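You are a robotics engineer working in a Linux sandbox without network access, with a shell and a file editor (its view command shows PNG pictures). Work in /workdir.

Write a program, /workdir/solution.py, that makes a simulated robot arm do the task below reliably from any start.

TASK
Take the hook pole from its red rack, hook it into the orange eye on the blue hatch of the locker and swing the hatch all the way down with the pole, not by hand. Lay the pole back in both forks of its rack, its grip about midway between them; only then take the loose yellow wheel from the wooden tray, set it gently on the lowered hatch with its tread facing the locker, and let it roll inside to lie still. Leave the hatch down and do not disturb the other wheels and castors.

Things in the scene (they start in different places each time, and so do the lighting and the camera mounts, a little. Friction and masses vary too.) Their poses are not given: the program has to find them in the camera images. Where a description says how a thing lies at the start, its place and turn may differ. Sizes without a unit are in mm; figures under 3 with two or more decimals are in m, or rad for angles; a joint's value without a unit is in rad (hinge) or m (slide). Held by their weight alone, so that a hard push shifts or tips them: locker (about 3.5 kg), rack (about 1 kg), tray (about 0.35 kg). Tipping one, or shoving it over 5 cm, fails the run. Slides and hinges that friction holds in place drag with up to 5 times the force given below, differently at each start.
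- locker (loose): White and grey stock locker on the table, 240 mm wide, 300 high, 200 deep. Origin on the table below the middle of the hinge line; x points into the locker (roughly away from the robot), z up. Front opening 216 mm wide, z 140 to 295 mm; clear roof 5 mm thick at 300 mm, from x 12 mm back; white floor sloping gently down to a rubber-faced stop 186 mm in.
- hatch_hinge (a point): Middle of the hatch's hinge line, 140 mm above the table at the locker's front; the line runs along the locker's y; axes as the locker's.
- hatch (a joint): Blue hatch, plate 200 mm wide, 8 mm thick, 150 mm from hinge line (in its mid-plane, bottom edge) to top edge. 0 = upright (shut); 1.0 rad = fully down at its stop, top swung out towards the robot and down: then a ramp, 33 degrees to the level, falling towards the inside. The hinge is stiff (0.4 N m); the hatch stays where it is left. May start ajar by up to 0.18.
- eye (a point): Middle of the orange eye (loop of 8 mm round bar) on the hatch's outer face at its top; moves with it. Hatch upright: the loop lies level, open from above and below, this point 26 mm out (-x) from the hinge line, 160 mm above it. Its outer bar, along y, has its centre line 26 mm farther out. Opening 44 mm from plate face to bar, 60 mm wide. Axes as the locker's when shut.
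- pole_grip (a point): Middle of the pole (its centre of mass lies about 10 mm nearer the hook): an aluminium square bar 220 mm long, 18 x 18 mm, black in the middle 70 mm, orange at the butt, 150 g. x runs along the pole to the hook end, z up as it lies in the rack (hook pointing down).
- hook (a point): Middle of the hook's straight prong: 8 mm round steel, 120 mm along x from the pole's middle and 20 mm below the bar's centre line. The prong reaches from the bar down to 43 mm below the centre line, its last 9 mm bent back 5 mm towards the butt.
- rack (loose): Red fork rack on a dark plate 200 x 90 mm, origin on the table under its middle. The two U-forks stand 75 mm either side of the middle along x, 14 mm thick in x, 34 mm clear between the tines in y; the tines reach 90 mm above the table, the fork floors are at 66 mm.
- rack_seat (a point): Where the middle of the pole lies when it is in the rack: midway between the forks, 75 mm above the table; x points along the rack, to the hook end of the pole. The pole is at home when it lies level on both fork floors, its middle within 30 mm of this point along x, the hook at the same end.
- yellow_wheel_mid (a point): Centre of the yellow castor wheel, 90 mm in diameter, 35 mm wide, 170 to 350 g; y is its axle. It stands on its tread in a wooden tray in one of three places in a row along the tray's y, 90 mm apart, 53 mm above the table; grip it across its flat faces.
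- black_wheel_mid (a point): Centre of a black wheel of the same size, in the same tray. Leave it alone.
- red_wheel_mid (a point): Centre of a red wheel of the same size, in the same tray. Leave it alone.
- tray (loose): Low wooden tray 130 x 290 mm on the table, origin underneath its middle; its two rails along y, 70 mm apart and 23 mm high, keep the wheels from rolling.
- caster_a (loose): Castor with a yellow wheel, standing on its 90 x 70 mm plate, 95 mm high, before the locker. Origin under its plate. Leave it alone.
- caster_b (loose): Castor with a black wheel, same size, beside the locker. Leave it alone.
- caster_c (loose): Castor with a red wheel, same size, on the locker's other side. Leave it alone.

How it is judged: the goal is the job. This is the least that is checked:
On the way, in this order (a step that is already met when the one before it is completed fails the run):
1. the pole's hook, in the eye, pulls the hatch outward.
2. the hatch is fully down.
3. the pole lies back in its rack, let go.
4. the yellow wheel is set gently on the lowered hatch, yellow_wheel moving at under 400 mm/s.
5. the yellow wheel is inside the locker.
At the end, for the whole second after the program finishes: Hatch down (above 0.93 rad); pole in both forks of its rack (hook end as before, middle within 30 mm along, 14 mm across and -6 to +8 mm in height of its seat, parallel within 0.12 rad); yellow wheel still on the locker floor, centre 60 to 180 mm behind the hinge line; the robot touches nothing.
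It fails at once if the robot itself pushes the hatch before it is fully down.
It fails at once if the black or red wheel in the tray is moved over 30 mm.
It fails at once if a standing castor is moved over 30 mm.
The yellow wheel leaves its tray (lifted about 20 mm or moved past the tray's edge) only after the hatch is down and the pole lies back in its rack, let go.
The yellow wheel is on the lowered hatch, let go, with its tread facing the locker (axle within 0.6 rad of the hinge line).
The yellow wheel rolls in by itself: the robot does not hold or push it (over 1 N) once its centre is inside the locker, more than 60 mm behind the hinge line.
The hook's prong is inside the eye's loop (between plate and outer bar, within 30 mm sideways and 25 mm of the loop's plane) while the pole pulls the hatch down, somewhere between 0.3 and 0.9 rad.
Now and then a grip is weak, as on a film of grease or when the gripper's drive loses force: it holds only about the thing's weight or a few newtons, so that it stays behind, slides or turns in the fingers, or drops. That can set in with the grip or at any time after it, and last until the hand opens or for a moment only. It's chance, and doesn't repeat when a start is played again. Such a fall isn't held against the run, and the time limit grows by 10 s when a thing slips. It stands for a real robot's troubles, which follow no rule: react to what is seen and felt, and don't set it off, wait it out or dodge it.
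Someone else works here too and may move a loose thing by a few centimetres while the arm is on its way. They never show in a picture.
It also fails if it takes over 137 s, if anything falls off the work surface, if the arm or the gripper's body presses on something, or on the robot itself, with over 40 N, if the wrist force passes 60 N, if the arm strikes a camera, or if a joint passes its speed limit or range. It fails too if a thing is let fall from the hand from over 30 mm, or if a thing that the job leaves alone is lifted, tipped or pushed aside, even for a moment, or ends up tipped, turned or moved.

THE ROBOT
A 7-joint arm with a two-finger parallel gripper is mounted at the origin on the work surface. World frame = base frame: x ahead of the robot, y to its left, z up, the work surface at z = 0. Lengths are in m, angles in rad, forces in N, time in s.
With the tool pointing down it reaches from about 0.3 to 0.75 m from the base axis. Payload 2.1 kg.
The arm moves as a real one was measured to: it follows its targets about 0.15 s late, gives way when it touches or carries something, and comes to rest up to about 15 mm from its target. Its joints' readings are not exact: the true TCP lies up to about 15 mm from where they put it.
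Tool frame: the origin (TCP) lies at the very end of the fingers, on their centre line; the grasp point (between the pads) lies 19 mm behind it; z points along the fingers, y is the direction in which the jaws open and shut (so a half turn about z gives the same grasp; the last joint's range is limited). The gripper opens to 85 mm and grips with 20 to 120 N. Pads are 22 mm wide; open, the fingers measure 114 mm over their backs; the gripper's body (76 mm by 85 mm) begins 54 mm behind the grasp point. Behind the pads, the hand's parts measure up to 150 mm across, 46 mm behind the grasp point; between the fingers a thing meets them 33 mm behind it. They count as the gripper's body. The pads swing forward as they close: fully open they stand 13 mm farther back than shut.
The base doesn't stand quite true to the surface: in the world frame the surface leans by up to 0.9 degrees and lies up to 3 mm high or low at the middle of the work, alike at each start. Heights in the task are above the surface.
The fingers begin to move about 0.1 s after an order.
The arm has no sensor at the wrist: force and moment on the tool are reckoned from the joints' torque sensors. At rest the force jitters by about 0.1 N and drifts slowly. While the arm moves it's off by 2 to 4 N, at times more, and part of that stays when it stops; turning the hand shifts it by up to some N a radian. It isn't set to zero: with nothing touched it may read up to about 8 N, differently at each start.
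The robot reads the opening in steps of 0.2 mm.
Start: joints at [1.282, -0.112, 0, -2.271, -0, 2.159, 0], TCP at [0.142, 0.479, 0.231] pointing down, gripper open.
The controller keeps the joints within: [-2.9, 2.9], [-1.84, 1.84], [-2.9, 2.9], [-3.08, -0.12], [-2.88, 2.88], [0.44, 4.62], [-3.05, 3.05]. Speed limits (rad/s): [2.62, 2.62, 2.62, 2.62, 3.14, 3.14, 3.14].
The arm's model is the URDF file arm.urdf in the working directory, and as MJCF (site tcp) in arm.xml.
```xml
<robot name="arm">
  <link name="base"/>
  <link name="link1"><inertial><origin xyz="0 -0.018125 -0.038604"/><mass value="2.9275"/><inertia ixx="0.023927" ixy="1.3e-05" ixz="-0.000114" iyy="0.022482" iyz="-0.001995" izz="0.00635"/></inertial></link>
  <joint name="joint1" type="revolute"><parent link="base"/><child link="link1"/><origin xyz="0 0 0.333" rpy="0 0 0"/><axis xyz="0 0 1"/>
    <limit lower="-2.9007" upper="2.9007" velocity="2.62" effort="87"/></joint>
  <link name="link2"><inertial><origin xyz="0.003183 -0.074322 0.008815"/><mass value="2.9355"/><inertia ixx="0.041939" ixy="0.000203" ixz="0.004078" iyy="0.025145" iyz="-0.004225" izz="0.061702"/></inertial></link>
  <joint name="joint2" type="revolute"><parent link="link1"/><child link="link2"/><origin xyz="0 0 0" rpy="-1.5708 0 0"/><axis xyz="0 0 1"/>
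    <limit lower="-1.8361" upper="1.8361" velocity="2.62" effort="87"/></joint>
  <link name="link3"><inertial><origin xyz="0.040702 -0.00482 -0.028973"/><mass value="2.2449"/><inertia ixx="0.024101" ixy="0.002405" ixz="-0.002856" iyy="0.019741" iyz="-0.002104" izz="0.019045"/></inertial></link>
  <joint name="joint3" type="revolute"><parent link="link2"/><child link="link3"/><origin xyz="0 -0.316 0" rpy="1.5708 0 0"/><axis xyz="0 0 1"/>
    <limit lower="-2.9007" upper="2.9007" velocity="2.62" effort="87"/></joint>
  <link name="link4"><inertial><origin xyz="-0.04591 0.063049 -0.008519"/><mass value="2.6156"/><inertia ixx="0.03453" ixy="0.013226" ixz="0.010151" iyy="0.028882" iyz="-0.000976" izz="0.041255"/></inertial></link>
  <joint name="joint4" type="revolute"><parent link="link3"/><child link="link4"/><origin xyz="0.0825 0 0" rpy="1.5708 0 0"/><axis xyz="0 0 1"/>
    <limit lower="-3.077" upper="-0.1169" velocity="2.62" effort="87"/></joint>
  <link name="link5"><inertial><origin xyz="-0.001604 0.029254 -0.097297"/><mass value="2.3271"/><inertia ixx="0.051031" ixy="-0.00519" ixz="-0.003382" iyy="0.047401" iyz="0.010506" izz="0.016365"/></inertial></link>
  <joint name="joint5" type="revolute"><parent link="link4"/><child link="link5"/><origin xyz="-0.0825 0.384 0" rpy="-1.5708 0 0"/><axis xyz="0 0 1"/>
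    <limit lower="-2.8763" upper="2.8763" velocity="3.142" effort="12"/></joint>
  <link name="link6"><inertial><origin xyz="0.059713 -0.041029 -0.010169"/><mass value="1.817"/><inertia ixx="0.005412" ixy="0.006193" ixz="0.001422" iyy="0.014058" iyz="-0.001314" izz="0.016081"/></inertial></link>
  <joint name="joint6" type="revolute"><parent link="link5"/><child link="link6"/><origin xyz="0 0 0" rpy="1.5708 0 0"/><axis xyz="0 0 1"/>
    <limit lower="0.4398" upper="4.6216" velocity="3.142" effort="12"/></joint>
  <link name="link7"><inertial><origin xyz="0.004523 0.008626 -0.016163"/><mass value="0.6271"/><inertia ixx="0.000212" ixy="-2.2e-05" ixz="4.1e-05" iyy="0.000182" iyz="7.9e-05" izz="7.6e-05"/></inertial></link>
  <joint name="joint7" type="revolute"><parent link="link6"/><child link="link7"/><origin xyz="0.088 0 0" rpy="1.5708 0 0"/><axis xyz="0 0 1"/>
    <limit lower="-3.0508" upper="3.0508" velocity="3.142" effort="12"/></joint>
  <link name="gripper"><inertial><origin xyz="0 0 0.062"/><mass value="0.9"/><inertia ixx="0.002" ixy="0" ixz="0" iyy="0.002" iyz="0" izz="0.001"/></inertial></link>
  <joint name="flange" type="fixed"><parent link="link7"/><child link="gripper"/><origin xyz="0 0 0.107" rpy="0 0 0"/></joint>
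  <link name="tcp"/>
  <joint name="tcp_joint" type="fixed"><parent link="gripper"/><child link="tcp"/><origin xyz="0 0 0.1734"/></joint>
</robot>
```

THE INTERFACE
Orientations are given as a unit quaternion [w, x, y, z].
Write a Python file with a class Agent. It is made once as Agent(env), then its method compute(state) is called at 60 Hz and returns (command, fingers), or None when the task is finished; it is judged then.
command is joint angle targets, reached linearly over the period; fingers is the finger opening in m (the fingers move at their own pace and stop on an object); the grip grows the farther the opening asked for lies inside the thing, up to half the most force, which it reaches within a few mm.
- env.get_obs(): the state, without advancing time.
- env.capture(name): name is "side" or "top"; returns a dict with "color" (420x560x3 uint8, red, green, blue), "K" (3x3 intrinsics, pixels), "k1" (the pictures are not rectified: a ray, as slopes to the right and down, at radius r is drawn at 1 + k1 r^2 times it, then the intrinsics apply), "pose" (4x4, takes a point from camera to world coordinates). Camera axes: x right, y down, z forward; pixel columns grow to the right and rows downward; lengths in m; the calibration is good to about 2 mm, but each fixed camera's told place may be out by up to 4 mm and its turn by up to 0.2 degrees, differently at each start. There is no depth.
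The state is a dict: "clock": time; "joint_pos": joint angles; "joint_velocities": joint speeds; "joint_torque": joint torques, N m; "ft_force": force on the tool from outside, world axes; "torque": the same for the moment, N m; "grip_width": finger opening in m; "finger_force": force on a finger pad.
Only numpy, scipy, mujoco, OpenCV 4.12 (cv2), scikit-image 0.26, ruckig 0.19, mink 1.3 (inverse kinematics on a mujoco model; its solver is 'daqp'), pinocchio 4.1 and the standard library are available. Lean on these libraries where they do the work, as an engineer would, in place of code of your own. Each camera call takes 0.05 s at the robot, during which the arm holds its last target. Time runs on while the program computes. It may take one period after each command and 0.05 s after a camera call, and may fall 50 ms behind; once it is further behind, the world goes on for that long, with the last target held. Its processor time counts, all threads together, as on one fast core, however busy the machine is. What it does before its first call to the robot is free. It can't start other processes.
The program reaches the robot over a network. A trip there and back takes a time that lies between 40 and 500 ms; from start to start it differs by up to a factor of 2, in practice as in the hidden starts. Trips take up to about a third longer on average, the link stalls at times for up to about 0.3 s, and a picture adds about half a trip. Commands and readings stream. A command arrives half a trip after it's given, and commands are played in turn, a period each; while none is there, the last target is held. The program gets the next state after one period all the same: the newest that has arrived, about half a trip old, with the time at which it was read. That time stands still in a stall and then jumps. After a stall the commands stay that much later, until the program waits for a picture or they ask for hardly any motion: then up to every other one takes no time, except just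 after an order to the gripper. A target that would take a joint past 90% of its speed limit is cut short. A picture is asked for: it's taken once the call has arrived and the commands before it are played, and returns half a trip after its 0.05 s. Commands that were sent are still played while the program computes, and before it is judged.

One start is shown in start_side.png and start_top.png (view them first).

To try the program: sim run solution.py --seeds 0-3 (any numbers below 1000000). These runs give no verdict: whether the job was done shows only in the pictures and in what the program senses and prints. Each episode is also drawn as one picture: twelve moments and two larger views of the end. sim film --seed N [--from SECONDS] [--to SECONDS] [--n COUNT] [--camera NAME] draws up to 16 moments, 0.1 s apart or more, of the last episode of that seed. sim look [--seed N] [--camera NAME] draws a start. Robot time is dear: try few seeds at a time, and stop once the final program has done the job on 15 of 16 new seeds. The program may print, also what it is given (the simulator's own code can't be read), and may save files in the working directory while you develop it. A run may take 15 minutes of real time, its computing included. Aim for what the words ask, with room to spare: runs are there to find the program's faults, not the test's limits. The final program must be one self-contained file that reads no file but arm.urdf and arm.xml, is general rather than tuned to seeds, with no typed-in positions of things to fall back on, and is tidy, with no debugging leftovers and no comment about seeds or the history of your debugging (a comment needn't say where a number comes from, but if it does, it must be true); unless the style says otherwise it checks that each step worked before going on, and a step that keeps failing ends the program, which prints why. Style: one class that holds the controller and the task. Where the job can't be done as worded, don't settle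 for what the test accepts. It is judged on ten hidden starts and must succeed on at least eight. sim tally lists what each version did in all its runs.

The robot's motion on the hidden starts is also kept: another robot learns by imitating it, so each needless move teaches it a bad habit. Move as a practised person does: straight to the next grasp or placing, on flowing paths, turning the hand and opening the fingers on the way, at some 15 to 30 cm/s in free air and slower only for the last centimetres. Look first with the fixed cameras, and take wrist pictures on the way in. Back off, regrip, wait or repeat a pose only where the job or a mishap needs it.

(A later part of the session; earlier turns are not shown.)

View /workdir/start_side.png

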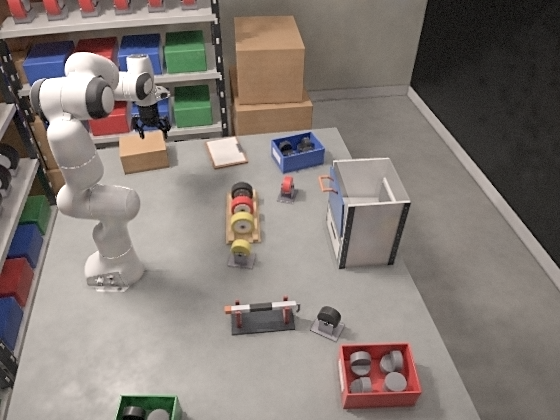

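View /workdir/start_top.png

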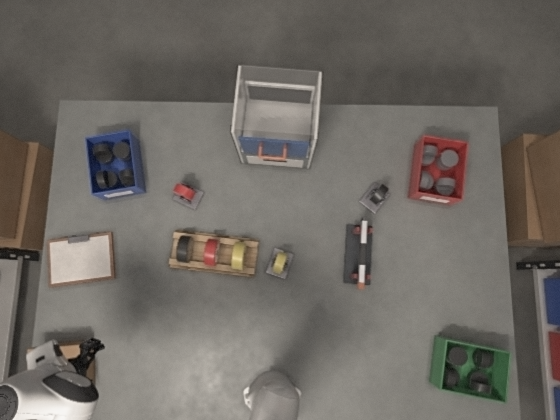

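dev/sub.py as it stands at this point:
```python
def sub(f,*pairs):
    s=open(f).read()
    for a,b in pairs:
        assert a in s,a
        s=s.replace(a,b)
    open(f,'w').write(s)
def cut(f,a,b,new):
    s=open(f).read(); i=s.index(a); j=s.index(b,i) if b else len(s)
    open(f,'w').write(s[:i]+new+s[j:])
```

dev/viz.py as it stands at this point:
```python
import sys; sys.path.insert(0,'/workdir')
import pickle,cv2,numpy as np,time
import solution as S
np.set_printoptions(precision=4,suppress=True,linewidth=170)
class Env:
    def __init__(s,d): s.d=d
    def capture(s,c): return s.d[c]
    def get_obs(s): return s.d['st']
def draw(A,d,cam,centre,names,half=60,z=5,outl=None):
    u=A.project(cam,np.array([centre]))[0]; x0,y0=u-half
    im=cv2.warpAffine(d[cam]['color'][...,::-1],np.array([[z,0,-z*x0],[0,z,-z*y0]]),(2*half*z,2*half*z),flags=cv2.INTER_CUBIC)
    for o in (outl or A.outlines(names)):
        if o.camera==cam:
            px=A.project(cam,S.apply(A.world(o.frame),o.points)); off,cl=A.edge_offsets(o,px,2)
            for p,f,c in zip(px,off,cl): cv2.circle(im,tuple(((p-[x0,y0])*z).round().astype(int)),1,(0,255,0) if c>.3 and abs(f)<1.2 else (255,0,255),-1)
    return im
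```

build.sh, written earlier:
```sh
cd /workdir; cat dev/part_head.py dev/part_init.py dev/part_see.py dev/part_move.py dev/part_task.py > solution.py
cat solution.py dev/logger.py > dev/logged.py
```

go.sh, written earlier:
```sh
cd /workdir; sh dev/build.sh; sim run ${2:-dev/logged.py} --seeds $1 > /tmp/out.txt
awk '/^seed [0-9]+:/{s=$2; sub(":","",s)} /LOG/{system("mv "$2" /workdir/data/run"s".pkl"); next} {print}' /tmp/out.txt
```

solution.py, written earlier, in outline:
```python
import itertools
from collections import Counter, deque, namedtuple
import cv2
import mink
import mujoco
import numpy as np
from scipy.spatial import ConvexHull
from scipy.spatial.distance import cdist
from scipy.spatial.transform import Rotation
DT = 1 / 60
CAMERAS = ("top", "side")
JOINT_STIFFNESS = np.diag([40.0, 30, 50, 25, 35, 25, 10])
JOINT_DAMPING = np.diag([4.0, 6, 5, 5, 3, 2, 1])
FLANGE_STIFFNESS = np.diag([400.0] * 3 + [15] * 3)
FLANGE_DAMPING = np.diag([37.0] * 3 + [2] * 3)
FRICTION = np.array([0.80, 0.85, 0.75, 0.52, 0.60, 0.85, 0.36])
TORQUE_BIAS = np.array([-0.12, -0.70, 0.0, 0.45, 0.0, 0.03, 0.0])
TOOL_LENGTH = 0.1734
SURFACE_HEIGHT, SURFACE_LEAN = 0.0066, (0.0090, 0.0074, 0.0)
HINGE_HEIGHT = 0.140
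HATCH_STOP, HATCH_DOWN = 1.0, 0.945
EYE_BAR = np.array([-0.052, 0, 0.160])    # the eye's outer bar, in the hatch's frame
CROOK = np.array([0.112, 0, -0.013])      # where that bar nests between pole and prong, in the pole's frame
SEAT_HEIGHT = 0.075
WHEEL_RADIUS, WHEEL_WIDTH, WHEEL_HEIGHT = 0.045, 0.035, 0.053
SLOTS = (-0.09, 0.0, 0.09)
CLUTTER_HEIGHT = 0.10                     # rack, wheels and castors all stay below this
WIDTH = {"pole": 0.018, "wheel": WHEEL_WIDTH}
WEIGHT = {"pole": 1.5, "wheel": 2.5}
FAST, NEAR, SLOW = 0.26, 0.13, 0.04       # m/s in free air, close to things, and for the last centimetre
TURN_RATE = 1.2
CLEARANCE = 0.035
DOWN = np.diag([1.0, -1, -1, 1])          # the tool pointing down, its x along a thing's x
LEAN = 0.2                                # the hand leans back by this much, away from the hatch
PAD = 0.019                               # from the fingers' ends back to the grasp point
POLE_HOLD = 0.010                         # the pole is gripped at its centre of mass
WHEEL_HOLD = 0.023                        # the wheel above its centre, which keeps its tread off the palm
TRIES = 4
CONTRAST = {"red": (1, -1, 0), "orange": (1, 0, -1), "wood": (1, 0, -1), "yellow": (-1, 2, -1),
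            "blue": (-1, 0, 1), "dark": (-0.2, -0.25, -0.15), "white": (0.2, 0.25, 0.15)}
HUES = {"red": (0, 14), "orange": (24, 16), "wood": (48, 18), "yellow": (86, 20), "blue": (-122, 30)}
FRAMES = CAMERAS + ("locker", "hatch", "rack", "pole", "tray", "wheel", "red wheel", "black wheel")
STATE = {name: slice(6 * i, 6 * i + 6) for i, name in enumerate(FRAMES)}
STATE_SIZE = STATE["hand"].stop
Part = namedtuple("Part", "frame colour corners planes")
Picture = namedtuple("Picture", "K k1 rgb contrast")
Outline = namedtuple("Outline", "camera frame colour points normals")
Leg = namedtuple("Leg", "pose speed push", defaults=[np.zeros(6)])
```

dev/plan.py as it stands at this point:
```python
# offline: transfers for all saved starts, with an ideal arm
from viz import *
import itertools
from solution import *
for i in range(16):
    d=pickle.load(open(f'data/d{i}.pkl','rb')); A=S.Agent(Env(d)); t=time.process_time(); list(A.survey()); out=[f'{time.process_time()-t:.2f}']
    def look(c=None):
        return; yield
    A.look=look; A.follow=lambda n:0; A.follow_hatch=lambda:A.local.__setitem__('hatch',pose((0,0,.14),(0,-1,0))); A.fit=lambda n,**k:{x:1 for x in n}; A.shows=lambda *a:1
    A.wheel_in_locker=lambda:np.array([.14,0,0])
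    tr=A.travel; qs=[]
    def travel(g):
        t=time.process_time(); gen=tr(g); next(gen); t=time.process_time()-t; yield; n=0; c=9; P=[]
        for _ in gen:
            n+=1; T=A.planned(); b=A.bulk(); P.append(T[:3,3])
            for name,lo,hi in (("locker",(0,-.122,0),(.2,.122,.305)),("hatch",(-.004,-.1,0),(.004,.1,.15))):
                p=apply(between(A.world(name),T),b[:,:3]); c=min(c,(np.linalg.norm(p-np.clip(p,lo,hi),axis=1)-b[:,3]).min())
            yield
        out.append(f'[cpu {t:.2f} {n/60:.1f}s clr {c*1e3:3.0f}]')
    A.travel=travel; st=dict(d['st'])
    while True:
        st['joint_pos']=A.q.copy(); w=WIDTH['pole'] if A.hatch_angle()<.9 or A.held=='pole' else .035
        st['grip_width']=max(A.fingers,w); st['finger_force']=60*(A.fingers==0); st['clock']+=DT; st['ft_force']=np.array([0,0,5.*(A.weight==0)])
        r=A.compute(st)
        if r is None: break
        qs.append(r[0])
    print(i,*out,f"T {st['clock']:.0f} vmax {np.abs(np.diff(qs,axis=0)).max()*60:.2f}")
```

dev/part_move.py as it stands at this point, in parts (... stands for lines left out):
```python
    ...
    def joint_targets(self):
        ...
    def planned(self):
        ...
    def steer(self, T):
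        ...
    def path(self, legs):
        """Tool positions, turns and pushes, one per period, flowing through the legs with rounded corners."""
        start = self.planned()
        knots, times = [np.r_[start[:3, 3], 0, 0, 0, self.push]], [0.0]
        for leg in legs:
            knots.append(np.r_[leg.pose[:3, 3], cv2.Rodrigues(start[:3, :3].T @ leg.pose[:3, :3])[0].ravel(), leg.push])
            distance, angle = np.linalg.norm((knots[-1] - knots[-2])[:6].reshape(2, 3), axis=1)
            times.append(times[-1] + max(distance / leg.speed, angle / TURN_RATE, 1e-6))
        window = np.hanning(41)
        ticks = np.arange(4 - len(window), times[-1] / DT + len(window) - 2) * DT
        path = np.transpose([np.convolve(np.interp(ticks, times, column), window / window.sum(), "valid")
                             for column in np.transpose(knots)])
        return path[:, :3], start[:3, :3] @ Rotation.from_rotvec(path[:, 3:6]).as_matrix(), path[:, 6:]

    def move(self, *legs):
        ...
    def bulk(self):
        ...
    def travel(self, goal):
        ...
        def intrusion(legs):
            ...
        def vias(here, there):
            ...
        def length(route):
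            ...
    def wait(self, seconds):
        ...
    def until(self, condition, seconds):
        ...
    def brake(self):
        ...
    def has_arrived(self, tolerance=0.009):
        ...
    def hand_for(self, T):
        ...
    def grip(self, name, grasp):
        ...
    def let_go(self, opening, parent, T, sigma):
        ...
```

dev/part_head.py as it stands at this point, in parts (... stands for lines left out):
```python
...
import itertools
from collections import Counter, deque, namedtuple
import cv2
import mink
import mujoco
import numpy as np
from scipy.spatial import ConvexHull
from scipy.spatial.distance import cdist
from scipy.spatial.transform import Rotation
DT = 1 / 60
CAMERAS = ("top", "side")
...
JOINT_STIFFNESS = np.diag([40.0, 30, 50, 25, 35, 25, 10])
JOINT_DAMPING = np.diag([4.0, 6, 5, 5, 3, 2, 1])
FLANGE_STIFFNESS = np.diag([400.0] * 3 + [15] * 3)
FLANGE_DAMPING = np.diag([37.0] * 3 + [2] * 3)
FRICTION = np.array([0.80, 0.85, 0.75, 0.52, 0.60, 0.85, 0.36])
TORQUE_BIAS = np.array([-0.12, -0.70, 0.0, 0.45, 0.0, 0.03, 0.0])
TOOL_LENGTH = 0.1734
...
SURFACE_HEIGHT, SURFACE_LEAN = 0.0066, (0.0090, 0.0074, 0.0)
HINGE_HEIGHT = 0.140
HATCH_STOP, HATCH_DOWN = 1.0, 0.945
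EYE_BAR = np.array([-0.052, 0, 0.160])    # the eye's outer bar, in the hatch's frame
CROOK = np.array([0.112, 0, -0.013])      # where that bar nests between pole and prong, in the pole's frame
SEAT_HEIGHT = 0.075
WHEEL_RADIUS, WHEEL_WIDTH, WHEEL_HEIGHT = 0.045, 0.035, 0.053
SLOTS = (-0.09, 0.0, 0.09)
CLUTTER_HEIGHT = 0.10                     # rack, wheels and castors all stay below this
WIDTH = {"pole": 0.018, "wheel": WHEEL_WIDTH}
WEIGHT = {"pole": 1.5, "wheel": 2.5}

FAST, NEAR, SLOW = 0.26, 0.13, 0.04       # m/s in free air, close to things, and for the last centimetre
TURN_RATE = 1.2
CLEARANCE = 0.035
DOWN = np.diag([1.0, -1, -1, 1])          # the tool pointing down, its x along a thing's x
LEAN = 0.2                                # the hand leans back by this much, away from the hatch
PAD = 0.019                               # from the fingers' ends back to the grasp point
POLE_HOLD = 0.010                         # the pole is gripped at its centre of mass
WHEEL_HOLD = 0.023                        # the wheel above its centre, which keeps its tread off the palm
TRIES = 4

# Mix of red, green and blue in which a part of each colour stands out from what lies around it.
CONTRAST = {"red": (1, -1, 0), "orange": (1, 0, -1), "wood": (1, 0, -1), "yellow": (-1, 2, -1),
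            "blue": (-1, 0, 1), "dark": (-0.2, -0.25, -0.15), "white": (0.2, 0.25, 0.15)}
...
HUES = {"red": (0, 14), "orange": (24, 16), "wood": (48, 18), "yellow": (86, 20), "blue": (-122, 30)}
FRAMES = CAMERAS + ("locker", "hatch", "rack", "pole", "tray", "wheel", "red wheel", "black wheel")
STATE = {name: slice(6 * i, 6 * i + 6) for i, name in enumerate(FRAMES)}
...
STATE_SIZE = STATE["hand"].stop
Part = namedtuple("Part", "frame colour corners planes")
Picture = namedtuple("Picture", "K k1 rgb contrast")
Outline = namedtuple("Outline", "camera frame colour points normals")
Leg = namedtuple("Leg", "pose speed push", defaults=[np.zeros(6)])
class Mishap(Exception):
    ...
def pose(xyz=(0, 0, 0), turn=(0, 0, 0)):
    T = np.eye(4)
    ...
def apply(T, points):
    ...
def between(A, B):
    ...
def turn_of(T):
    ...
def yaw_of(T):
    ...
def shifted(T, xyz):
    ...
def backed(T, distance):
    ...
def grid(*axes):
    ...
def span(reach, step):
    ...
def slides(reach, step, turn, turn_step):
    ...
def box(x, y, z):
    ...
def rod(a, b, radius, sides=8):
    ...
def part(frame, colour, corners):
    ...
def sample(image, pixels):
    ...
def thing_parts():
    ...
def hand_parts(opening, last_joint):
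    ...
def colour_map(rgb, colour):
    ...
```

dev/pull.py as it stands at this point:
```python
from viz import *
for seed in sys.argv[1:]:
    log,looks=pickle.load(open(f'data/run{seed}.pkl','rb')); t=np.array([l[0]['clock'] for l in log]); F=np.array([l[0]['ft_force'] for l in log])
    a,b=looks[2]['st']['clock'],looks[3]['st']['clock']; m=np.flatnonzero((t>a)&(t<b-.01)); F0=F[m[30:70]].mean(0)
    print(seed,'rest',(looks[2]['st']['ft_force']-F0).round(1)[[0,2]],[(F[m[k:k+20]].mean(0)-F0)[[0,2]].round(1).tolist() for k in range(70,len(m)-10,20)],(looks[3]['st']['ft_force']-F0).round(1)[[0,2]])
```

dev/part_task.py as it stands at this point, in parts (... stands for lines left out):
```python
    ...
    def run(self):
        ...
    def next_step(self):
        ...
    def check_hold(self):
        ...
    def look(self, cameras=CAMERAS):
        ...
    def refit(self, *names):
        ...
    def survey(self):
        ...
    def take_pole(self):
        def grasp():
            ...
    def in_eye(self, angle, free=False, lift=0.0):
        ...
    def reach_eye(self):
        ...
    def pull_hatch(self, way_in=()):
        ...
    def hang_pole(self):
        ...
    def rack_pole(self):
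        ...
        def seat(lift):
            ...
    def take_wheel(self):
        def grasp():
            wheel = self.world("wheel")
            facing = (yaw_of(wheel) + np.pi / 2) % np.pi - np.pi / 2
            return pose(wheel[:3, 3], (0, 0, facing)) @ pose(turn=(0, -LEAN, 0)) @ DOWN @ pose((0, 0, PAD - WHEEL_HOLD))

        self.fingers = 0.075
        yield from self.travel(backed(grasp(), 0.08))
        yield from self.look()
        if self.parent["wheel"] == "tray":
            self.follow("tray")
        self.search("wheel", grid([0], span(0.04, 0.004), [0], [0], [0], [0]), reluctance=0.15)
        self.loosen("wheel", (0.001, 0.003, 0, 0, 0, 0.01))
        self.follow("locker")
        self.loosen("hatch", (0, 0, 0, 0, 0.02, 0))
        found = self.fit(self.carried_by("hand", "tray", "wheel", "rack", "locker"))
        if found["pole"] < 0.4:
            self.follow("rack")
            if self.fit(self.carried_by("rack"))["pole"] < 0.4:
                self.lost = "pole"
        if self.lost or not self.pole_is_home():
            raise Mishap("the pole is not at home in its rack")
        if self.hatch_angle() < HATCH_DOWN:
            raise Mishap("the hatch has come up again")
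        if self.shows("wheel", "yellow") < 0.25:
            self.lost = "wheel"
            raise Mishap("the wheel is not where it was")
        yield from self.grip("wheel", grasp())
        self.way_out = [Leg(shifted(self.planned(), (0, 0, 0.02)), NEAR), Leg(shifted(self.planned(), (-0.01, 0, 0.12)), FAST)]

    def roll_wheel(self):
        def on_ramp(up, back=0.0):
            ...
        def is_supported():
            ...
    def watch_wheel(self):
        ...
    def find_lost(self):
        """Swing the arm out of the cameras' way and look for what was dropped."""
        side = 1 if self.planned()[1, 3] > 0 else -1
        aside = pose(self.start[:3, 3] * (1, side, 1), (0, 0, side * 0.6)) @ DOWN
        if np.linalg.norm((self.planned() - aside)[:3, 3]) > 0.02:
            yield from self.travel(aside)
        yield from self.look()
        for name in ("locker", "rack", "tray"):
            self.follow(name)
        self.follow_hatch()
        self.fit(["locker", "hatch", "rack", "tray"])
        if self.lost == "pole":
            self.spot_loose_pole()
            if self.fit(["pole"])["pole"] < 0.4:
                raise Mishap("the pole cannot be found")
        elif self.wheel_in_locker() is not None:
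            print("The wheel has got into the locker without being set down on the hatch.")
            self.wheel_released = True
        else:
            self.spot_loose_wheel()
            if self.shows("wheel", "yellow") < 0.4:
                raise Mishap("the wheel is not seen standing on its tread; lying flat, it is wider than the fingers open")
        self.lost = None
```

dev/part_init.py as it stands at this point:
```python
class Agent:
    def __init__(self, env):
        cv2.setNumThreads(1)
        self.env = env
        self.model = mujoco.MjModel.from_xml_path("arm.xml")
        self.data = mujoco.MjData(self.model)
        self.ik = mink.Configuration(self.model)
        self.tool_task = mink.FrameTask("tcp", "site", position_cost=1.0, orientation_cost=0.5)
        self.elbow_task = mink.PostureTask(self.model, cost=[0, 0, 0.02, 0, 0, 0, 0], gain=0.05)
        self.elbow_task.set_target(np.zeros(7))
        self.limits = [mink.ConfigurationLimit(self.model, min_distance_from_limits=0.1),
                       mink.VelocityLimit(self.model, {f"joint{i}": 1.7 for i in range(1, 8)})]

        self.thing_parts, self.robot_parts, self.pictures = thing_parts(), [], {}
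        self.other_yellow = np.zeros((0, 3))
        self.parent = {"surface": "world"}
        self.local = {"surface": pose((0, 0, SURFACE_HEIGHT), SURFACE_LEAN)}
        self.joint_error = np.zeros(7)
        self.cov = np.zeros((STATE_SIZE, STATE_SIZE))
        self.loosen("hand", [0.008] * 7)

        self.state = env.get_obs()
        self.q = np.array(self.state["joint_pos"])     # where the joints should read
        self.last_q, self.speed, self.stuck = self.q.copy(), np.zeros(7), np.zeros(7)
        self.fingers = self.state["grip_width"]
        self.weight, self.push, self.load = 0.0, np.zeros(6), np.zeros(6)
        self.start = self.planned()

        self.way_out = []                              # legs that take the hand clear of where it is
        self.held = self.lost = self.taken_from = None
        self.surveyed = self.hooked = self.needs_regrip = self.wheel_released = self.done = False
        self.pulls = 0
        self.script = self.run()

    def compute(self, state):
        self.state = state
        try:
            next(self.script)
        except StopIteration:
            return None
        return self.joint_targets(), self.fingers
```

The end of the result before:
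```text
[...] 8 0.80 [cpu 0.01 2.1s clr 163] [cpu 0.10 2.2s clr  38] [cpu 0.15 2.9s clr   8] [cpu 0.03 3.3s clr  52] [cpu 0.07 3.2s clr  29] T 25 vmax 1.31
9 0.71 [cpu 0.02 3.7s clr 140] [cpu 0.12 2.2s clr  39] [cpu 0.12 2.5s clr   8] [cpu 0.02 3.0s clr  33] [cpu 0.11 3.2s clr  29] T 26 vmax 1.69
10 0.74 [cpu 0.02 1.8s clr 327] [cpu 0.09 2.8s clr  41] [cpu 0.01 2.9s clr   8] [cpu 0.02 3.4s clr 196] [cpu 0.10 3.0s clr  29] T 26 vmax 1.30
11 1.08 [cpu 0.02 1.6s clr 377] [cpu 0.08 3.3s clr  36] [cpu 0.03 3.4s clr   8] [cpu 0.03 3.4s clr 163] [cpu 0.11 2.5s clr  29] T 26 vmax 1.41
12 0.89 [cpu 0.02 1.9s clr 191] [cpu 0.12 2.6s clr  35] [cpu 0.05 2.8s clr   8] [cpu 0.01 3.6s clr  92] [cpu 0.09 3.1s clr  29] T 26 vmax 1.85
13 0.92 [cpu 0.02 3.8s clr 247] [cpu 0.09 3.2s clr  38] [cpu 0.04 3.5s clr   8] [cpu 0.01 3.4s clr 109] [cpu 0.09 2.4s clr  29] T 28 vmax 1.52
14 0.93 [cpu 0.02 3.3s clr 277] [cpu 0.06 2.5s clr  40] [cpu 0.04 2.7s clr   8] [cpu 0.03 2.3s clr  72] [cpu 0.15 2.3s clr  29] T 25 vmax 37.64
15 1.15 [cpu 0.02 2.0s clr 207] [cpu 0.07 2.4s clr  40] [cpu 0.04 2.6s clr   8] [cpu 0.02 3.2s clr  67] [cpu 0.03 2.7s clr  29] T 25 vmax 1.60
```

```bash
cd /workdir; sed 's/for i in range(16)/for i in (2,)/' dev/plan.py > dev/plan2.py; cat >> dev/plan2.py <<'E'
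qs=np.array(qs); k=np.abs(np.diff(qs,axis=0)).max(1).argmax(); print(k,len(qs)); print(qs[k-4:k+5])
E
python dev/plan2.py
```

```text
Done: the hatch is down, the pole is in its rack and the wheel lies still in the locker.
2 0.79 [cpu 0.02 4.0s clr 325] [cpu 0.07 3.2s clr  40] [cpu 0.02 3.6s clr   8] [cpu 0.03 3.6s clr  97] [cpu 0.09 2.4s clr  29] T 28 vmax 46.60
142 1708
[[ 0.7972 -1.7284 -1.1077 -2.9883 -1.197   1.4774  0.2288]
 [ 0.7874 -1.7408 -1.1167 -2.9883 -1.2054  1.4746  0.2231]
 [ 0.7763 -1.7495 -1.1247 -2.9882 -1.213   1.4736  0.2169]
 [ 0.7644 -1.7556 -1.1322 -2.9881 -1.2202  1.4739  0.2103]
 [ 0.752  -1.7598 -1.1393 -2.988  -1.2272  1.475   0.2036]
 [ 0.524  -0.983  -0.9866 -2.9614 -1.0392  1.8864  0.0691]
 [ 0.5498 -0.9565 -0.9853 -2.9332 -1.0277  1.91    0.067 ]
 [ 0.5914 -1.0389 -1.0065 -2.9122 -1.039   1.8785  0.0759]
 [ 0.5953 -1.102  -1.02   -2.9108 -1.0458  1.8639  0.073 ]]
```

```bash
cd /workdir; python - <<'E'
import sys; sys.path.insert(0,'/workdir/dev')
from sub import *
cut('dev/part_move.py','        path = np.transpose([np.convolve','        return path[:, :3]','''        rough = np.array([np.interp(ticks, times, column) for column in np.transpose(knots)])
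        radius = np.hypot(rough[0], rough[1])
        rough[:2] *= np.maximum(min(INNER_REACH, radius[0], radius[-1]) / radius, 1)
        path = np.transpose([np.convolve(column, window / window.sum(), "valid") for column in rough])
''')
sub('dev/part_head.py',('CLEARANCE = 0.035\n','CLEARANCE = 0.035\nINNER_REACH = 0.38                        # paths bend round the base at this radius\n'))
E
sh dev/build.sh; echo 'print(np.min(qs,0).round(1),np.max(qs,0).round(1))' | sed 's/^/    /' >> dev/plan.py; OMP_NUM_THREADS=1 python dev/plan.py | grep -v Done | cut -c1-250 | awk 'NR%2{printf "%s %s %s ",$1,$(NF-1),$NF;next}1'
cat > dev/t6.py <<'E'
# offline: recovery from wrong estimates on saved looks
from viz import *
from solution import *
rng=np.random.default_rng(0)
def load(looks,k,cams=None):
    d=looks[k]; A=S.Agent(Env(d)); A.__dict__.update({x:(v.copy()) for x,v in d['after'].items()}); A.parent['hook']='pole'; A.local['hook']=np.eye(4); A.shoot(cams or [c for c in CAMERAS if c in d]); return A
def err(A,n,T): B=between(T,A.world(n)); return np.linalg.norm(B[:3,3])*1e3,np.linalg.norm(turn_of(B))
R={}
def rec(key,e,lim=5): R.setdefault(key,[]).append(e[0]); 
for seed in map(int,sys.argv[1:]):
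    log,looks=pickle.load(open(f'data/run{seed}.pkl','rb'))
    for rep in range(3):
        A=load(looks,1); T=A.world('hand'); A.put('rack','surface',A.local['rack'],[.003]*2+[0,0,0,.01]); A.cov[STATE['hand'],:]=A.cov[:,STATE['hand']]=0; A.loosen('hand',[.008]*7)
        while True:
            e0=A.joint_error.copy(); A.joint_error+=rng.normal(0,.012,7)
            if 12<err(A,'hand',T)[0]<18: break
            A.joint_error=e0
        A.fit(['hand'],coarse=(9,6,4)); A.fit(['hand','rack','pole']); rec('hand',err(A,'hand',T))
        for n,k,c in(('rack',1,None),('locker',2,['side']),('rack',4,None),('tray',5,None),('locker',6,['side'])):
            A=load(looks,k,c); T=A.world(n); a=rng.uniform(0,7); A.local[n]=A.local[n]@pose((.045*np.cos(a),.045*np.sin(a),0),(0,0,rng.uniform(-.2,.2)))
            A.follow(n); A.fit(A.carried_by('hand',n)); rec(f'{n}{k}',err(A,n,T))
        for k,c in((2,['side']),(3,None),(4,None)):
            A=load(looks,k,c); T=A.world('pole'); g=A.grip_point()
            if rep: A.local['pole']=A.local['pole']@pose(g,(0,rng.uniform(-.8,.8),0))@pose(-g+(rng.uniform(-.09,.03),0,rng.uniform(-.006,.006)))
            A.follow_held_pole(); A.fit(A.carried_by('hand')); rec(f'pole{k}',err(A,'pole',T))
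    for k in (2,3,4):
        A=load(looks,k); a=A.hatch_angle(); A.follow_hatch(); A.fit(['locker','hatch']); rec(f'hatch{k}',[abs(A.hatch_angle()-a)*100])
    A=load(looks,5); rec('shows',[100*A.shows('wheel','yellow')]); A.local['wheel']=A.local['wheel']@pose((0,-.09,0)); rec('shows_wrong',[100*A.shows('wheel','yellow')])
    A=load(looks,4); A.put('pole','rack',pose((0,0,.075)),[.003,.002,0,0,0,.01]); rec('pole_absent',[100*A.fit(['pole'])['pole']])
    A=load(looks,7); print(A.wheel_in_locker())
for k,v in R.items(): print(k,np.round(v).astype(int))
E
OMP_NUM_THREADS=1 python dev/t6.py 2 3 4 5 6 7
```

```text
0 vmax 1.28 [-0.7 -0.5 -0.  -2.8 -0.3  2.1 -0.9] [ 1.3  0.6  0.  -1.8  0.3  2.7  1.1]
1 vmax 1.45 [-0.6 -0.5 -0.  -2.9 -0.4  2.  -0.7] [ 1.3  0.2  0.  -2.1  0.3  2.9  1.1]
2 vmax 1.38 [-0.9 -0.6 -0.  -2.8 -0.2  2.1 -1. ] [ 1.3  0.2  0.  -2.   0.4  2.9  0.5]
3 vmax 1.47 [-0.4 -0.4 -0.  -2.7 -0.1  2.1 -0.8] [ 1.3  0.3  0.  -1.9  0.4  2.9  0.3]
4 vmax 1.39 [-0.5 -0.6 -0.  -2.9 -0.4  2.  -0.9] [ 1.3  0.2  0.  -1.9  0.4  3.   1. ]
5 vmax 1.39 [-0.4 -0.4 -0.  -2.8 -0.4  1.9 -0.8] [ 1.3  0.3  0.  -1.8  0.3  2.8  1.5]
6 vmax 1.43 [-0.6 -0.6 -0.  -2.9 -0.4  2.1 -1. ] [ 1.3  0.3  0.  -1.9  0.5  2.9  0.9]
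7 vmax 1.46 [-0.6 -0.6 -0.  -2.8 -0.4  2.  -1. ] [ 1.3  0.3  0.  -1.9  0.4  2.8  1.1]
8 vmax 1.31 [-0.7 -0.6 -0.  -2.8 -0.4  2.1 -1. ] [ 1.3  0.3  0.  -2.2  0.3  2.8  1. ]
9 vmax 1.69 [-0.5 -0.5 -0.  -2.8 -0.4  2.1 -0.5] [ 1.3  0.3  0.  -2.   0.2  2.9  0.8]
10 vmax 1.30 [-0.7 -0.5 -0.  -2.8 -0.4  2.  -1.2] [ 1.3  0.3  0.  -1.8  0.4  2.8  1. ]
11 vmax 1.40 [-0.6 -0.6 -0.  -2.9 -0.3  2.  -0.9] [ 1.3  0.2  0.  -2.   0.5  3.   0.8]
12 vmax 1.42 [-0.8 -0.7 -0.  -2.9 -0.3  2.  -1. ] [ 1.3  0.2  0.  -2.1  0.4  2.9  0.7]
13 vmax 1.52 [-0.6 -0.7 -0.  -2.8 -0.4  2.  -1.1] [ 1.3  0.3  0.  -2.   0.4  2.8  1.1]
14 vmax 1.45 [-0.5 -0.6 -0.  -2.9 -0.3  2.  -0.8] [ 1.3  0.1  0.  -2.1  0.4  3.   0.6]
15 vmax 1.60 [-0.7 -0.6 -0.  -2.9 -0.4  2.  -1.1] [ 1.3  0.3  0.  -2.2  0.4  2.9  0.9]
[ 0.1387 -0.0033  0.19  ]
[0.1443 0.0007 0.19  ]
[0.1341 0.0006 0.19  ]
[0.1345 0.0048 0.19  ]
[0.1387 0.004  0.19  ]
[0.1405 0.0003 0.19  ]
hand [1 3 5 4 6 2 2 2 4 1 1 5 2 1 1 4 1 2]
rack1 [0 0 0 0 0 0 0 0 0 0 0 0 0 0 0 0 0 0]
locker2 [1 1 1 0 0 0 0 0 0 0 0 0 0 0 0 0 1 1]
rack4 [0 0 0 0 0 0 0 0 0 0 0 0 0 0 0 0 0 0]
tray5 [0 0 0 0 0 0 0 0 0 0 0 0 0 0 0 0 0 0]
locker6 [0 0 0 1 1 1 0 0 0 1 1 1 0 0 0 1 1 1]
pole2 [0 0 0 0 0 0 0 1 1 1 1 1 7 6 6 0 1 0]
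pole3 [0 0 0 0 0 0 0 1 1 0 0 0 6 1 5 0 1 1]
pole4 [0 0 0 0 0 1 1 2 2 0 0 0 1 0 1 0 0 1]
hatch2 [0 0 0 0 0 0]
hatch3 [0 0 0 0 0 0]
hatch4 [0 0 0 0 0 0]
shows [50 38 41 52 45 58]
shows_wrong [0 5 0 0 0 0]
pole_absent [11  7 10 16 32 11]
```

```bash
cd /workdir; python - <<'E'
import sys; sys.path.insert(0,'/workdir/dev')
from sub import *
sub('dev/part_head.py',('LEAN = 0.2                                # the hand leans back by this much, away from the hatch\n',''),
('def grid(','''def lean_at(T):
    """How far the hand leans back for a grasp: farther out, that keeps the wrist away from the hatch."""
    return np.interp(T[0, 3], (0.35, 0.48), (0.0, 0.18))


def grid('''))
sub('dev/part_task.py',('min(LEAN,','min(lean_at(pole),'),('(0, -LEAN, 0)','(0, -lean_at(wheel), 0)'),('"yellow") < 0.25','"yellow") < 0.18'),('"yellow") < 0.4','"yellow") < 0.28'))
sub('dev/part_init.py',('min_distance_from_limits=0.1','min_distance_from_limits=0.07'))
E
sh dev/go.sh 8-15 | cut -c1-260
```

```text
seed 8: ran (40.77 s, 0.95 s of it while the program computed)
  peaks (forces smoothed over 0.04 s; joint_speed as a share of its limit): {'wrist_N': 7.66, 'joint_speed': 0.35}
  printed:
    L0 t=1.1 cpu=0.91 cal [0. 0. 0.] trk [-0. -0.  0.] hatch 0.162 locker:0.88[661,106,0,0,0,7] hatch:0.79 rack:0.87[434,220,0,0,0,-20] pole:0.93[5,-2,75,0,0,-1] hook:0.53 tray:0.80[446,-267,0,0,0,-312] wheel:0.68[0,90,53,0,0,0]
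    L1 t=5.1 cpu=0.08 cal [-3.5 -3.2 -1.3] trk [ 1.  -1.   0.2] hatch 0.162 hand:0.80
    L2 t=5.1 cpu=0.51 cal [-3.6 -4.5 -0.5] trk [ 1.  -1.   0.2] hatch 0.162 rack:0.90[436,220,0,0,0,-20] pole:0.93[4,-1,75,0,0,-1] hook:0.37 hand:0.83
    L3 t=10.7 cpu=0.36 cal [-4.2 -2.9 -0.8] trk [ 6.3 -1.1  2.5] hatch 0.158 locker:0.88[663,107,0,0,0,6] hatch:0.67 pole:0.89[-5,0,-22,0,-11,0] hook:0.88 hand:0.86
    L4 t=14.7 cpu=0.18 cal [-3.8 -1.9 -0.9] trk [-0.4  1.   1.9] hatch 1.012 locker:0.82[661,107,0,0,0,6] hatch:0.70 pole:0.94[-7,0,-21,0,-7,0] hook:0.20 hand:0.82
    L5 t=19.0 cpu=0.48 cal [-2.9 -3.5 -0.6] trk [ 2.9 -0.5  1.7] hatch 1.002 locker:0.84[660,106,0,0,0,7] hatch:0.88 rack:0.93[436,220,0,0,0,-19] pole:0.93[-9,0,-19,0,-9,0] hook:0.00 hand:0.86
    L6 t=26.0 cpu=0.71 cal [-2.8  5.  -0.9] trk [-1.  -1.6  1.5] hatch 0.996 locker:0.84[659,107,0,0,0,7] hatch:0.78 rack:0.72[434,222,0,0,0,-20] pole:0.85[-1,-1,75,0,1,0] hook:0.10 tray:0.87[447,-264,0,0,0,-312] wheel:0.64[0,91,53,0,0,0] hand:0.89
    L7 t=32.5 cpu=0.18 cal [-5.2  0.6 -2.5] trk [1.7 1.1 0.6] hatch 0.997 locker:0.82[658,107,0,0,0,7] hatch:0.73 wheel:1.00[0,0,4,0,0,0] hand:0.75
    Done: the hatch is down, the pole is in its rack and the wheel lies still in the locker.
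seed 9: ran (43.68 s, 0.7 s of it while the program computed)
  peaks (forces smoothed over 0.04 s; joint_speed as a share of its limit): {'wrist_N': 9.21, 'joint_speed': 0.31}
  printed:
    L0 t=1.3 cpu=0.73 cal [0. 0. 0.] trk [ 0. -0. -0.] hatch 0.135 locker:0.94[693,-121,0,0,0,6] hatch:0.77 rack:0.59[508,-221,0,0,0,-24] pole:0.98[8,0,75,0,0,0] hook:0.78 tray:0.61[383,357,0,0,0,-302] wheel:0.45[0,89,53,0,0,0]
    L1 t=6.9 cpu=0.06 cal [-0.9  4.9 -2.6] trk [-0.2 -1.6  0.4] hatch 0.135 hand:0.89
    L2 t=6.9 cpu=0.40 cal [-0.8  5.1 -2.6] trk [-0.2 -1.6  0.4] hatch 0.135 rack:0.56[509,-221,0,0,0,-24] pole:0.97[8,0,75,0,0,0] hook:0.78 hand:0.88
    L3 t=12.8 cpu=0.21 cal [-0.6  5.6 -3.3] trk [ 1.7 -0.7  2.9] hatch 0.137 locker:0.98[695,-122,0,0,0,6] hatch:0.68 pole:0.88[-7,0,-21,0,-17,0] hook:0.65 hand:0.78
    L4 t=17.0 cpu=0.31 cal [-1.2  4.6 -2.5] trk [-1.8 -2.5  1.7] hatch 0.982 locker:0.97[694,-123,0,0,0,7] hatch:0.74 pole:0.85[-7,0,-22,0,-16,0] hook:0.20 hand:0.84
    L5 t=21.6 cpu=0.61 cal [-0.4  6.  -2.3] trk [ 3.1 -0.2  1.9] hatch 0.978 locker:0.93[693,-123,0,0,0,7] hatch:0.83 rack:0.64[510,-221,0,0,0,-24] pole:0.91[-8,0,-21,0,-19,0] hook:0.72 hand:0.85
    L6 t=28.4 cpu=0.66 cal [-5.7 -0.7 -2.3] trk [-0.1  0.3  1. ] hatch 0.980 locker:0.93[691,-123,0,0,0,7] hatch:0.87 rack:0.59[508,-222,0,0,0,-24] pole:0.94[-1,0,76,0,2,0] hook:1.00 tray:0.55[383,354,0,0,0,-302] wheel:0.26[0,89,53,0,0,0] hand:0.77
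    L7 t=35.1 cpu=0.20 cal [-3.1  4.3 -3.1] trk [ 1.2 -2.2  0.9] hatch 0.979 locker:0.98[691,-124,0,0,0,7] hatch:0.72 wheel:0.37[2,0,5,0,0,0] hand:0.77
    Done: the hatch is down, the pole is in its rack and the wheel lies still in the locker.
seed 10: ran (53.71 s, 1.01 s of it while the program computed)
  peaks (forces smoothed over 0.04 s; joint_speed as a share of its limit): {'wrist_N': 8.72, 'joint_speed': 0.34}
  printed:
    L0 t=1.4 cpu=0.77 cal [0. 0. 0.] trk [-0.  0.  0.] hatch 0.095 locker:0.97[749,11,0,0,0,-9] hatch:0.84 rack:0.37[406,324,0,0,0,-4] pole:0.83[5,0,75,0,0,-1] hook:0.90 tray:0.64[394,-190,0,0,0,-292] wheel:0.56[0,91,53,0,0,0]
    L1 t=5.5 cpu=0.04 cal [-2.4 -0.4  0.8] trk [ 1.4 -1.   0.6] hatch 0.095 hand:0.88
    L2 t=5.5 cpu=0.37 cal [-2.6 -0.9  1.2] trk [ 1.4 -1.   0.6] hatch 0.096 rack:0.38[408,325,0,0,0,-4] pole:0.73[5,-1,75,0,0,0] hook:0.95 hand:0.88
    9.6 s, reach_eye: the pole slipped out of the fingers
    L3 t=12.8 cpu=0.06 cal [-2.6 -1.7  1.4] trk [-0.4  0.7  0.2] hatch 0.095 hand:0.87
    L4 t=12.8 cpu=0.41 cal [-2.7 -2.   1.6] trk [-0.4  0.7  0.2] hatch 0.096 rack:0.42[408,325,0,0,0,-4] pole:0.75[6,0,74,0,0,0] hook:0.95 hand:0.86
    L5 t=19.5 cpu=0.32 cal [-4.7  2.9  1.5] trk [-0.8 -3.2  1.9] hatch 0.098 locker:0.91[751,12,0,0,0,-9] hatch:0.63 pole:0.83[-5,0,-24,0,-9,0] hook:0.75 hand:0.76
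    L6 t=23.8 cpu=0.30 cal [-4.2  2.1  0.6] trk [0.1 0.  2. ] hatch 0.997 locker:0.99[749,12,0,0,0,-9] hatch:0.68 pole:0.78[-7,0,-23,0,-5,0] hook:0.40 hand:0.83
    L7 t=28.7 cpu=0.59 cal [-4.  -1.5  0.7] trk [0.9 1.5 1.9] hatch 1.000 locker:0.94[748,11,0,0,0,-9] hatch:0.89 rack:0.61[407,325,0,0,0,-4] pole:0.66[-7,0,-23,0,-7,0] hook:0.90 hand:0.87
    L8 t=36.3 cpu=0.63 cal [-3.5  6.3 -0.6] trk [-1.3 -2.8  1.1] hatch 0.995 locker:0.94[746,10,0,0,0,-9] hatch:0.90 rack:0.43[405,324,0,0,0,-4] pole:0.80[-2,1,74,0,1,-1] hook:0.90 tray:0.63[394,-192,0,0,0,-292] wheel:0.54[1,90,53,0,0,0] hand:0.93
    L9 t=43.1 cpu=0.16 cal [-6.1  3.2 -1.5] trk [4.3 1.1 4.2] hatch 0.996 locker:0.93[746,10,0,0,0,-8] hatch:0.64 wheel:0.71[1,0,4,0,0,0] hand:0.73
    L10 t=46.9 cpu=0.23 cal [-5.9  2.6 -1.8] trk [ 2.7 -1.2  5.1] hatch 0.998 locker:0.89[747,10,0,0,0,-9] hatch:0.74 wheel:0.42[0,0,4,0,0,0] hand:0.76
    Done: the hatch is down, the pole is in its rack and the wheel lies still in the locker.
seed 11: ran (41.27 s, 0.88 s of it while the program computed)
  peaks (forces smoothed over 0.04 s; joint_speed as a share of its limit): {'wrist_N': 9.16, 'joint_speed': 0.32}
  printed:
    L0 t=1.0 cpu=1.04 cal [0. 0. 0.] trk [0. 0. 0.] hatch 0.037 locker:0.97[665,-99,0,0,0,-11] hatch:0.86 rack:0.46[382,373,0,0,0,22] pole:0.84[-6,0,75,0,0,0] hook:0.70 tray:0.71[356,-218,0,0,0,309] wheel:0.73[-1,1,53,0,0,1]
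    L1 t=4.4 cpu=0.07 cal [-6.  -0.1 -1.2] trk [ 1.7 -0.6  0.8] hatch 0.037 hand:0.81
    L2 t=4.4 cpu=0.50 cal [-6.  -0.7 -0.5] trk [ 1.7 -0.6  0.8] hatch 0.038 rack:0.44[386,374,0,0,0,23] pole:0.75[-7,0,75,0,0,0] hook:0.75 hand:0.81
    L3 t=10.9 cpu=0.19 cal [-3.4  6.4 -1.4] trk [ 1.2 -3.8 -1.3] hatch 0.039 locker:0.86[668,-97,0,0,0,-12] hatch:0.74 pole:0.67[-7,0,-19,0,-4,0] hook:0.06 hand:0.91
    L4 t=15.1 cpu=0.20 cal [-3.9  4.7 -1.8] trk [-1.7 -2.7  0.7] hatch 1.012 locker:0.88[667,-97,0,0,0,-12] hatch:0.69 pole:0.79[-8,0,-20,0,-2,0] hook:0.40 hand:0.96
    L5 t=20.1 cpu=0.59 cal [-7.1  0.6 -1.5] trk [1.7 2.  1.8] hatch 1.010 locker:0.89[666,-98,0,0,0,-11] hatch:0.86 rack:0.56[385,374,0,0,0,23] pole:0.44[-8,0,-21,0,-2,0] hook:0.42 hand:0.75
    L6 t=26.8 cpu=0.70 cal [-2.1  5.8 -1.7] trk [ 0.5 -3.7  0.1] hatch 0.996 locker:0.90[665,-98,0,0,0,-11] hatch:0.77 rack:0.50[385,373,0,0,0,23] pole:0.91[0,-1,74,0,0,0] hook:0.55 tray:0.68[359,-216,0,0,0,309] wheel:0.65[-1,2,53,0,0,1] hand:0.91
    L7 t=32.6 cpu=0.21 cal [-3.1  5.8 -2.8] trk [4.2 0.7 3.4] hatch 0.995 locker:0.88[665,-99,0,0,0,-11] hatch:0.74 wheel:0.80[2,0,5,0,0,0] hand:0.71
    Done: the hatch is down, the pole is in its rack and the wheel lies still in the locker.
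seed 12: ran (43.87 s, 0.8 s of it while the program computed)
  peaks (forces smoothed over 0.04 s; joint_speed as a share of its limit): {'wrist_N': 6.5, 'joint_speed': 0.34}
  printed:
    L0 t=1.0 cpu=0.60 cal [0. 0. 0.] trk [0. 0. 0.] hatch 0.067 locker:0.78[666,174,0,0,0,-8] hatch:0.73 rack:0.85[463,-273,0,0,0,20] pole:0.99[-2,-1,75,0,0,0] hook:0.90 tray:0.54[385,225,0,0,0,0] wheel:0.72[1,89,53,0,0,1]
    L1 t=6.6 cpu=0.06 cal [-1.8  3.9 -1.4] trk [-0.5 -1.8  1.5] hatch 0.067 hand:0.94
    L2 t=6.6 cpu=0.46 cal [-1.8  3.9 -1.3] trk [-0.5 -1.8  1.5] hatch 0.068 rack:0.84[466,-275,0,0,0,20] pole:0.98[-2,-1,75,0,0,0] hook:0.90 hand:0.94
    L3 t=13.2 cpu=0.37 cal [-3.3  2.4 -1.3] trk [ 1.2  1.2 -1.4] hatch 0.068 locker:0.79[670,172,0,0,0,-9] hatch:0.73 pole:0.83[-10,0,-14,0,-18,0] hook:0.20 hand:0.93
    L4 t=17.4 cpu=0.29 cal [-3.5  0.9 -1.5] trk [-1.6  0.7 -0.2] hatch 0.997 locker:0.79[668,171,0,0,0,-8] hatch:0.76 pole:0.82[-11,0,-12,0,-19,0] hook:0.10 hand:0.81
    L5 t=22.7 cpu=0.86 cal [-1.9  5.2 -1.2] trk [-0.5 -3.   2.7] hatch 0.990 locker:0.78[667,170,0,0,0,-8] hatch:0.84 rack:0.88[467,-276,0,0,0,20] pole:0.98[-8,0,-16,1,-18,0] hook:0.86 hand:0.90
    L6 t=29.8 cpu=0.86 cal [-6.2 -2.3 -1.4] trk [-0.5  0.7  0.9] hatch 0.987 locker:0.75[666,171,0,0,0,-8] hatch:0.89 rack:0.85[466,-275,0,0,0,20] pole:0.99[-2,0,75,0,1,0] hook:0.85 tray:0.52[387,223,0,0,0,0] wheel:0.64[0,87,53,0,0,0] hand:0.80
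    L7 t=35.6 cpu=0.18 cal [-6.1  0.6 -2.1] trk [4.1 0.  2.4] hatch 0.987 locker:0.79[665,171,0,0,0,-7] hatch:0.82 wheel:0.94[2,0,4,0,0,0] hand:0.81
    Done: the hatch is down, the pole is in its rack and the wheel lies still in the locker.
seed 13: ran (43.6 s, 0.8 s of it while the program computed)
  peaks (forces smoothed over 0.04 s; joint_speed as a share of its limit): {'wrist_N': 9.02, 'joint_speed': 0.34}; upsets: ['locker was moved 32 mm at 33.9 s']
  printed:
    L0 t=1.1 cpu=0.96 cal [0. 0. 0.] trk [-0. -0. -0.] hatch 0.024 locker:0.98[636,39,0,0,0,-6] hatch:0.77 rack:0.60[413,295,0,0,0,20] pole:0.98[5,0,75,0,0,0] hook:0.89 tray:0.64[378,-263,0,0,0,297] wheel:0.47[0,91,53,0,0,1]
    L1 t=4.7 cpu=0.08 cal [-4.3  1.1 -0.7] trk [ 1.3 -1.   0.5] hatch 0.024 hand:0.83
    L2 t=4.7 cpu=0.49 cal [-4.4  0.6 -0.2] trk [ 1.3 -1.   0.5] hatch 0.024 rack:0.77[414,294,0,0,0,20] pole:0.99[5,1,75,0,0,0] hook:0.89 hand:0.82
    L3 t=10.6 cpu=0.38 cal [-3.2  5.4 -1.1] trk [ 2.6 -3.5 -1.5] hatch 0.025 locker:0.99[638,40,0,0,0,-7] hatch:0.75 pole:0.91[-10,0,-21,0,-11,0] hook:0.31 hand:0.74
    L4 t=14.9 cpu=0.30 cal [-3.3  2.8 -1.4] trk [-4.4 -0.1  1.1] hatch 0.983 locker:0.99[634,39,0,0,0,-6] hatch:0.64 pole:0.98[-10,0,-21,0,-7,0] hook:0.20 hand:0.75
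    L5 t=19.4 cpu=0.63 cal [-4.4  1.  -1. ] trk [1.2 1.3 1.8] hatch 0.985 locker:0.98[634,39,0,0,0,-6] hatch:0.80 rack:0.85[415,293,0,0,0,20] pole:0.99[-9,0,-20,1,-9,0] hook:0.95 hand:0.84
    L6 t=26.3 cpu=0.70 cal [-0.1  6.1 -1.1] trk [-0.5 -1.3  1.3] hatch 0.982 locker:0.98[632,38,0,0,0,-5] hatch:0.78 rack:0.55[413,293,0,0,0,20] pole:0.89[-2,0,74,0,0,0] hook:0.86 tray:0.63[379,-262,0,0,0,297] wheel:0.40[0,90,53,0,0,1] hand:0.92
    L7 t=32.8 cpu=0.21 cal [-4.   4.  -2.3] trk [ 1.5  1.7 -0.4] hatch 0.982 locker:1.00[632,38,0,0,0,-5] hatch:0.64 wheel:0.66[3,0,4,0,0,0] hand:0.76
    L8 t=36.3 cpu=0.23 cal [-4.4  4.  -2.3] trk [-1.5 -0.2 -3.7] hatch 0.983 locker:1.00[614,11,0,0,0,-5] hatch:0.77 wheel:0.82[2,0,4,0,0,0] hand:0.74
    Done: the hatch is down, the pole is in its rack and the wheel lies still in the locker.
seed 14: ran (45.75 s, 0.88 s of it while the program computed)
  peaks (forces smoothed over 0.04 s; joint_speed as a share of its limit): {'wrist_N': 9.19, 'joint_speed': 0.33}
  printed:
    L0 t=1.5 cpu=0.87 cal [0. 0. 0.] trk [-0.  0.  0.] hatch 0.114 locker:0.98[675,77,0,0,0,8] hatch:0.70 rack:0.76[386,-174,0,0,0,-2] pole:0.92[-2,0,75,0,0,0] hook:0.89 tray:0.55[464,237,0,0,0,314] wheel:0.54[0,88,53,0,0,0]
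    L1 t=7.1 cpu=0.07 cal [-3.   4.8 -2.2] trk [ 2.1 -3.1 -0.3] hatch 0.115 hand:0.98
    L2 t=7.1 cpu=0.51 cal [-2.9  5.2 -2.1] trk [ 2.1 -3.1 -0.3] hatch 0.115 rack:0.82[389,-176,0,0,0,-2] pole:0.89[-2,0,75,0,0,0] hook:0.89 hand:0.96
    L3 t=13.5 cpu=0.39 cal [-4.6  5.8 -1.9] trk [0.3 1.  2.9] hatch 0.115 locker:0.98[679,76,0,0,0,8] hatch:0.56 pole:0.87[-7,0,-19,0,-5,0] hook:0.56 hand:0.82
    L4 t=17.8 cpu=0.35 cal [-5.   4.  -2.1] trk [-1.5  0.2  0.4] hatch 0.975 locker:0.99[678,75,0,0,0,8] hatch:0.69 pole:0.85[-7,0,-18,0,-4,0] hook:0.10 hand:0.87
    L5 t=22.7 cpu=0.73 cal [-2.4  6.7 -1.9] trk [-0.8 -3.  -0.2] hatch 0.972 locker:0.97[677,75,0,0,0,9] hatch:0.79 rack:0.90[389,-176,0,0,0,-2] pole:0.83[-8,0,-19,0,-6,0] hook:0.95 hand:0.97
    L6 t=29.3 cpu=0.89 cal [-7.4  1.4 -1.9] trk [0.3 1.8 0.2] hatch 0.969 locker:0.96[675,75,0,0,0,9] hatch:0.81 rack:0.80[388,-175,0,0,0,-2] pole:0.94[-2,-1,75,0,1,0] hook:1.00 tray:0.36[465,237,0,0,0,313] wheel:0.53[0,90,53,0,0,0] hand:0.81
    L7 t=35.8 cpu=0.21 cal [-6.5  4.6 -2.6] trk [ 3.8 -1.4  2.6] hatch 0.968 locker:0.97[675,75,0,0,0,9] hatch:0.61 wheel:0.78[1,0,5,0,0,0] hand:0.81
    Done: the hatch is down, the pole is in its rack and the wheel lies still in the locker.
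seed 15: ran (41.7 s, 0.91 s of it while the program computed)
  peaks (forces smoothed over 0.04 s; joint_speed as a share of its limit): {'wrist_N': 8.67, 'joint_speed': 0.34}
  printed:
    L0 t=1.0 cpu=1.42 cal [0. 0. 0.] trk [-0. -0. -0.] hatch 0.096 locker:0.91[637,18,0,0,0,-11] hatch:0.71 rack:0.89[398,221,0,0,0,-2] pole:0.90[-8,-1,75,0,0,-1] hook:0.50 tray:0.73[450,-242,0,0,0,-303] wheel:0.66[0,92,53,0,0,0]
    L1 t=4.9 cpu=0.08 cal [-3.8  0.5 -0.5] trk [ 1.2 -0.6  0.7] hatch 0.096 hand:0.96
    L2 t=4.9 cpu=0.57 cal [-4.   0.4 -0.2] trk [ 1.2 -0.6  0.7] hatch 0.097 rack:0.89[401,221,0,0,0,-2] pole:0.79[-9,-2,75,0,0,-1] hook:0.60 hand:0.96
    L3 t=10.9 cpu=0.36 cal [-3.8  4.9 -0.6] trk [ 6.7 -3.2  2.5] hatch 0.096 locker:0.89[639,19,0,0,0,-11] hatch:0.70 pole:0.81[-8,0,-20,0,-7,0] hook:0.31 hand:0.79
    L4 t=15.2 cpu=0.34 cal [-3.5  2.9 -0.8] trk [-0.1  0.   0.9] hatch 0.975 locker:0.89[638,19,0,0,0,-11] hatch:0.79 pole:0.73[-9,0,-20,0,-5,0] hook:0.10 hand:0.99
    L5 t=19.4 cpu=0.80 cal [-4.1  1.2  0.1] trk [3.6 1.7 1.9] hatch 0.974 locker:0.90[638,19,0,0,0,-11] hatch:0.81 rack:0.90[401,221,0,0,0,-2] pole:0.75[-10,0,-17,0,-8,0] hook:0.50 hand:0.94
    L6 t=26.3 cpu=0.77 cal [-1.3  5.9 -0.8] trk [-1.5 -2.4  1.5] hatch 0.972 locker:0.90[637,18,0,0,0,-11] hatch:0.87 rack:0.72[400,220,0,0,0,-2] pole:0.91[-2,-1,74,0,1,0] hook:0.50 tray:0.76[451,-242,0,0,0,-303] wheel:0.63[1,92,53,0,0,0] hand:0.90
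    L7 t=32.7 cpu=0.23 cal [-5.   2.6 -2.8] trk [0.6 1.9 2. ] hatch 0.971 locker:0.88[637,18,0,0,0,-10] hatch:0.79 wheel:0.89[2,0,4,0,0,0] hand:0.69
    Done: the hatch is down, the pole is in its rack and the wheel lies still in the locker.
seed 8 drawn, picture: /workdir/pics/film_35_8.png
seed 9 drawn, picture: /workdir/pics/film_35_9.png
seed 10 drawn, picture: /workdir/pics/film_35_10.png
seed 11 drawn, picture: /workdir/pics/film_35_11.png
seed 12 drawn, picture: /workdir/pics/film_35_12.png
seed 13 drawn, picture: /workdir/pics/film_35_13.png
seed 14 drawn, picture: /workdir/pics/film_35_14.png
seed 15 drawn, picture: /workdir/pics/film_35_15.png
8 run
```

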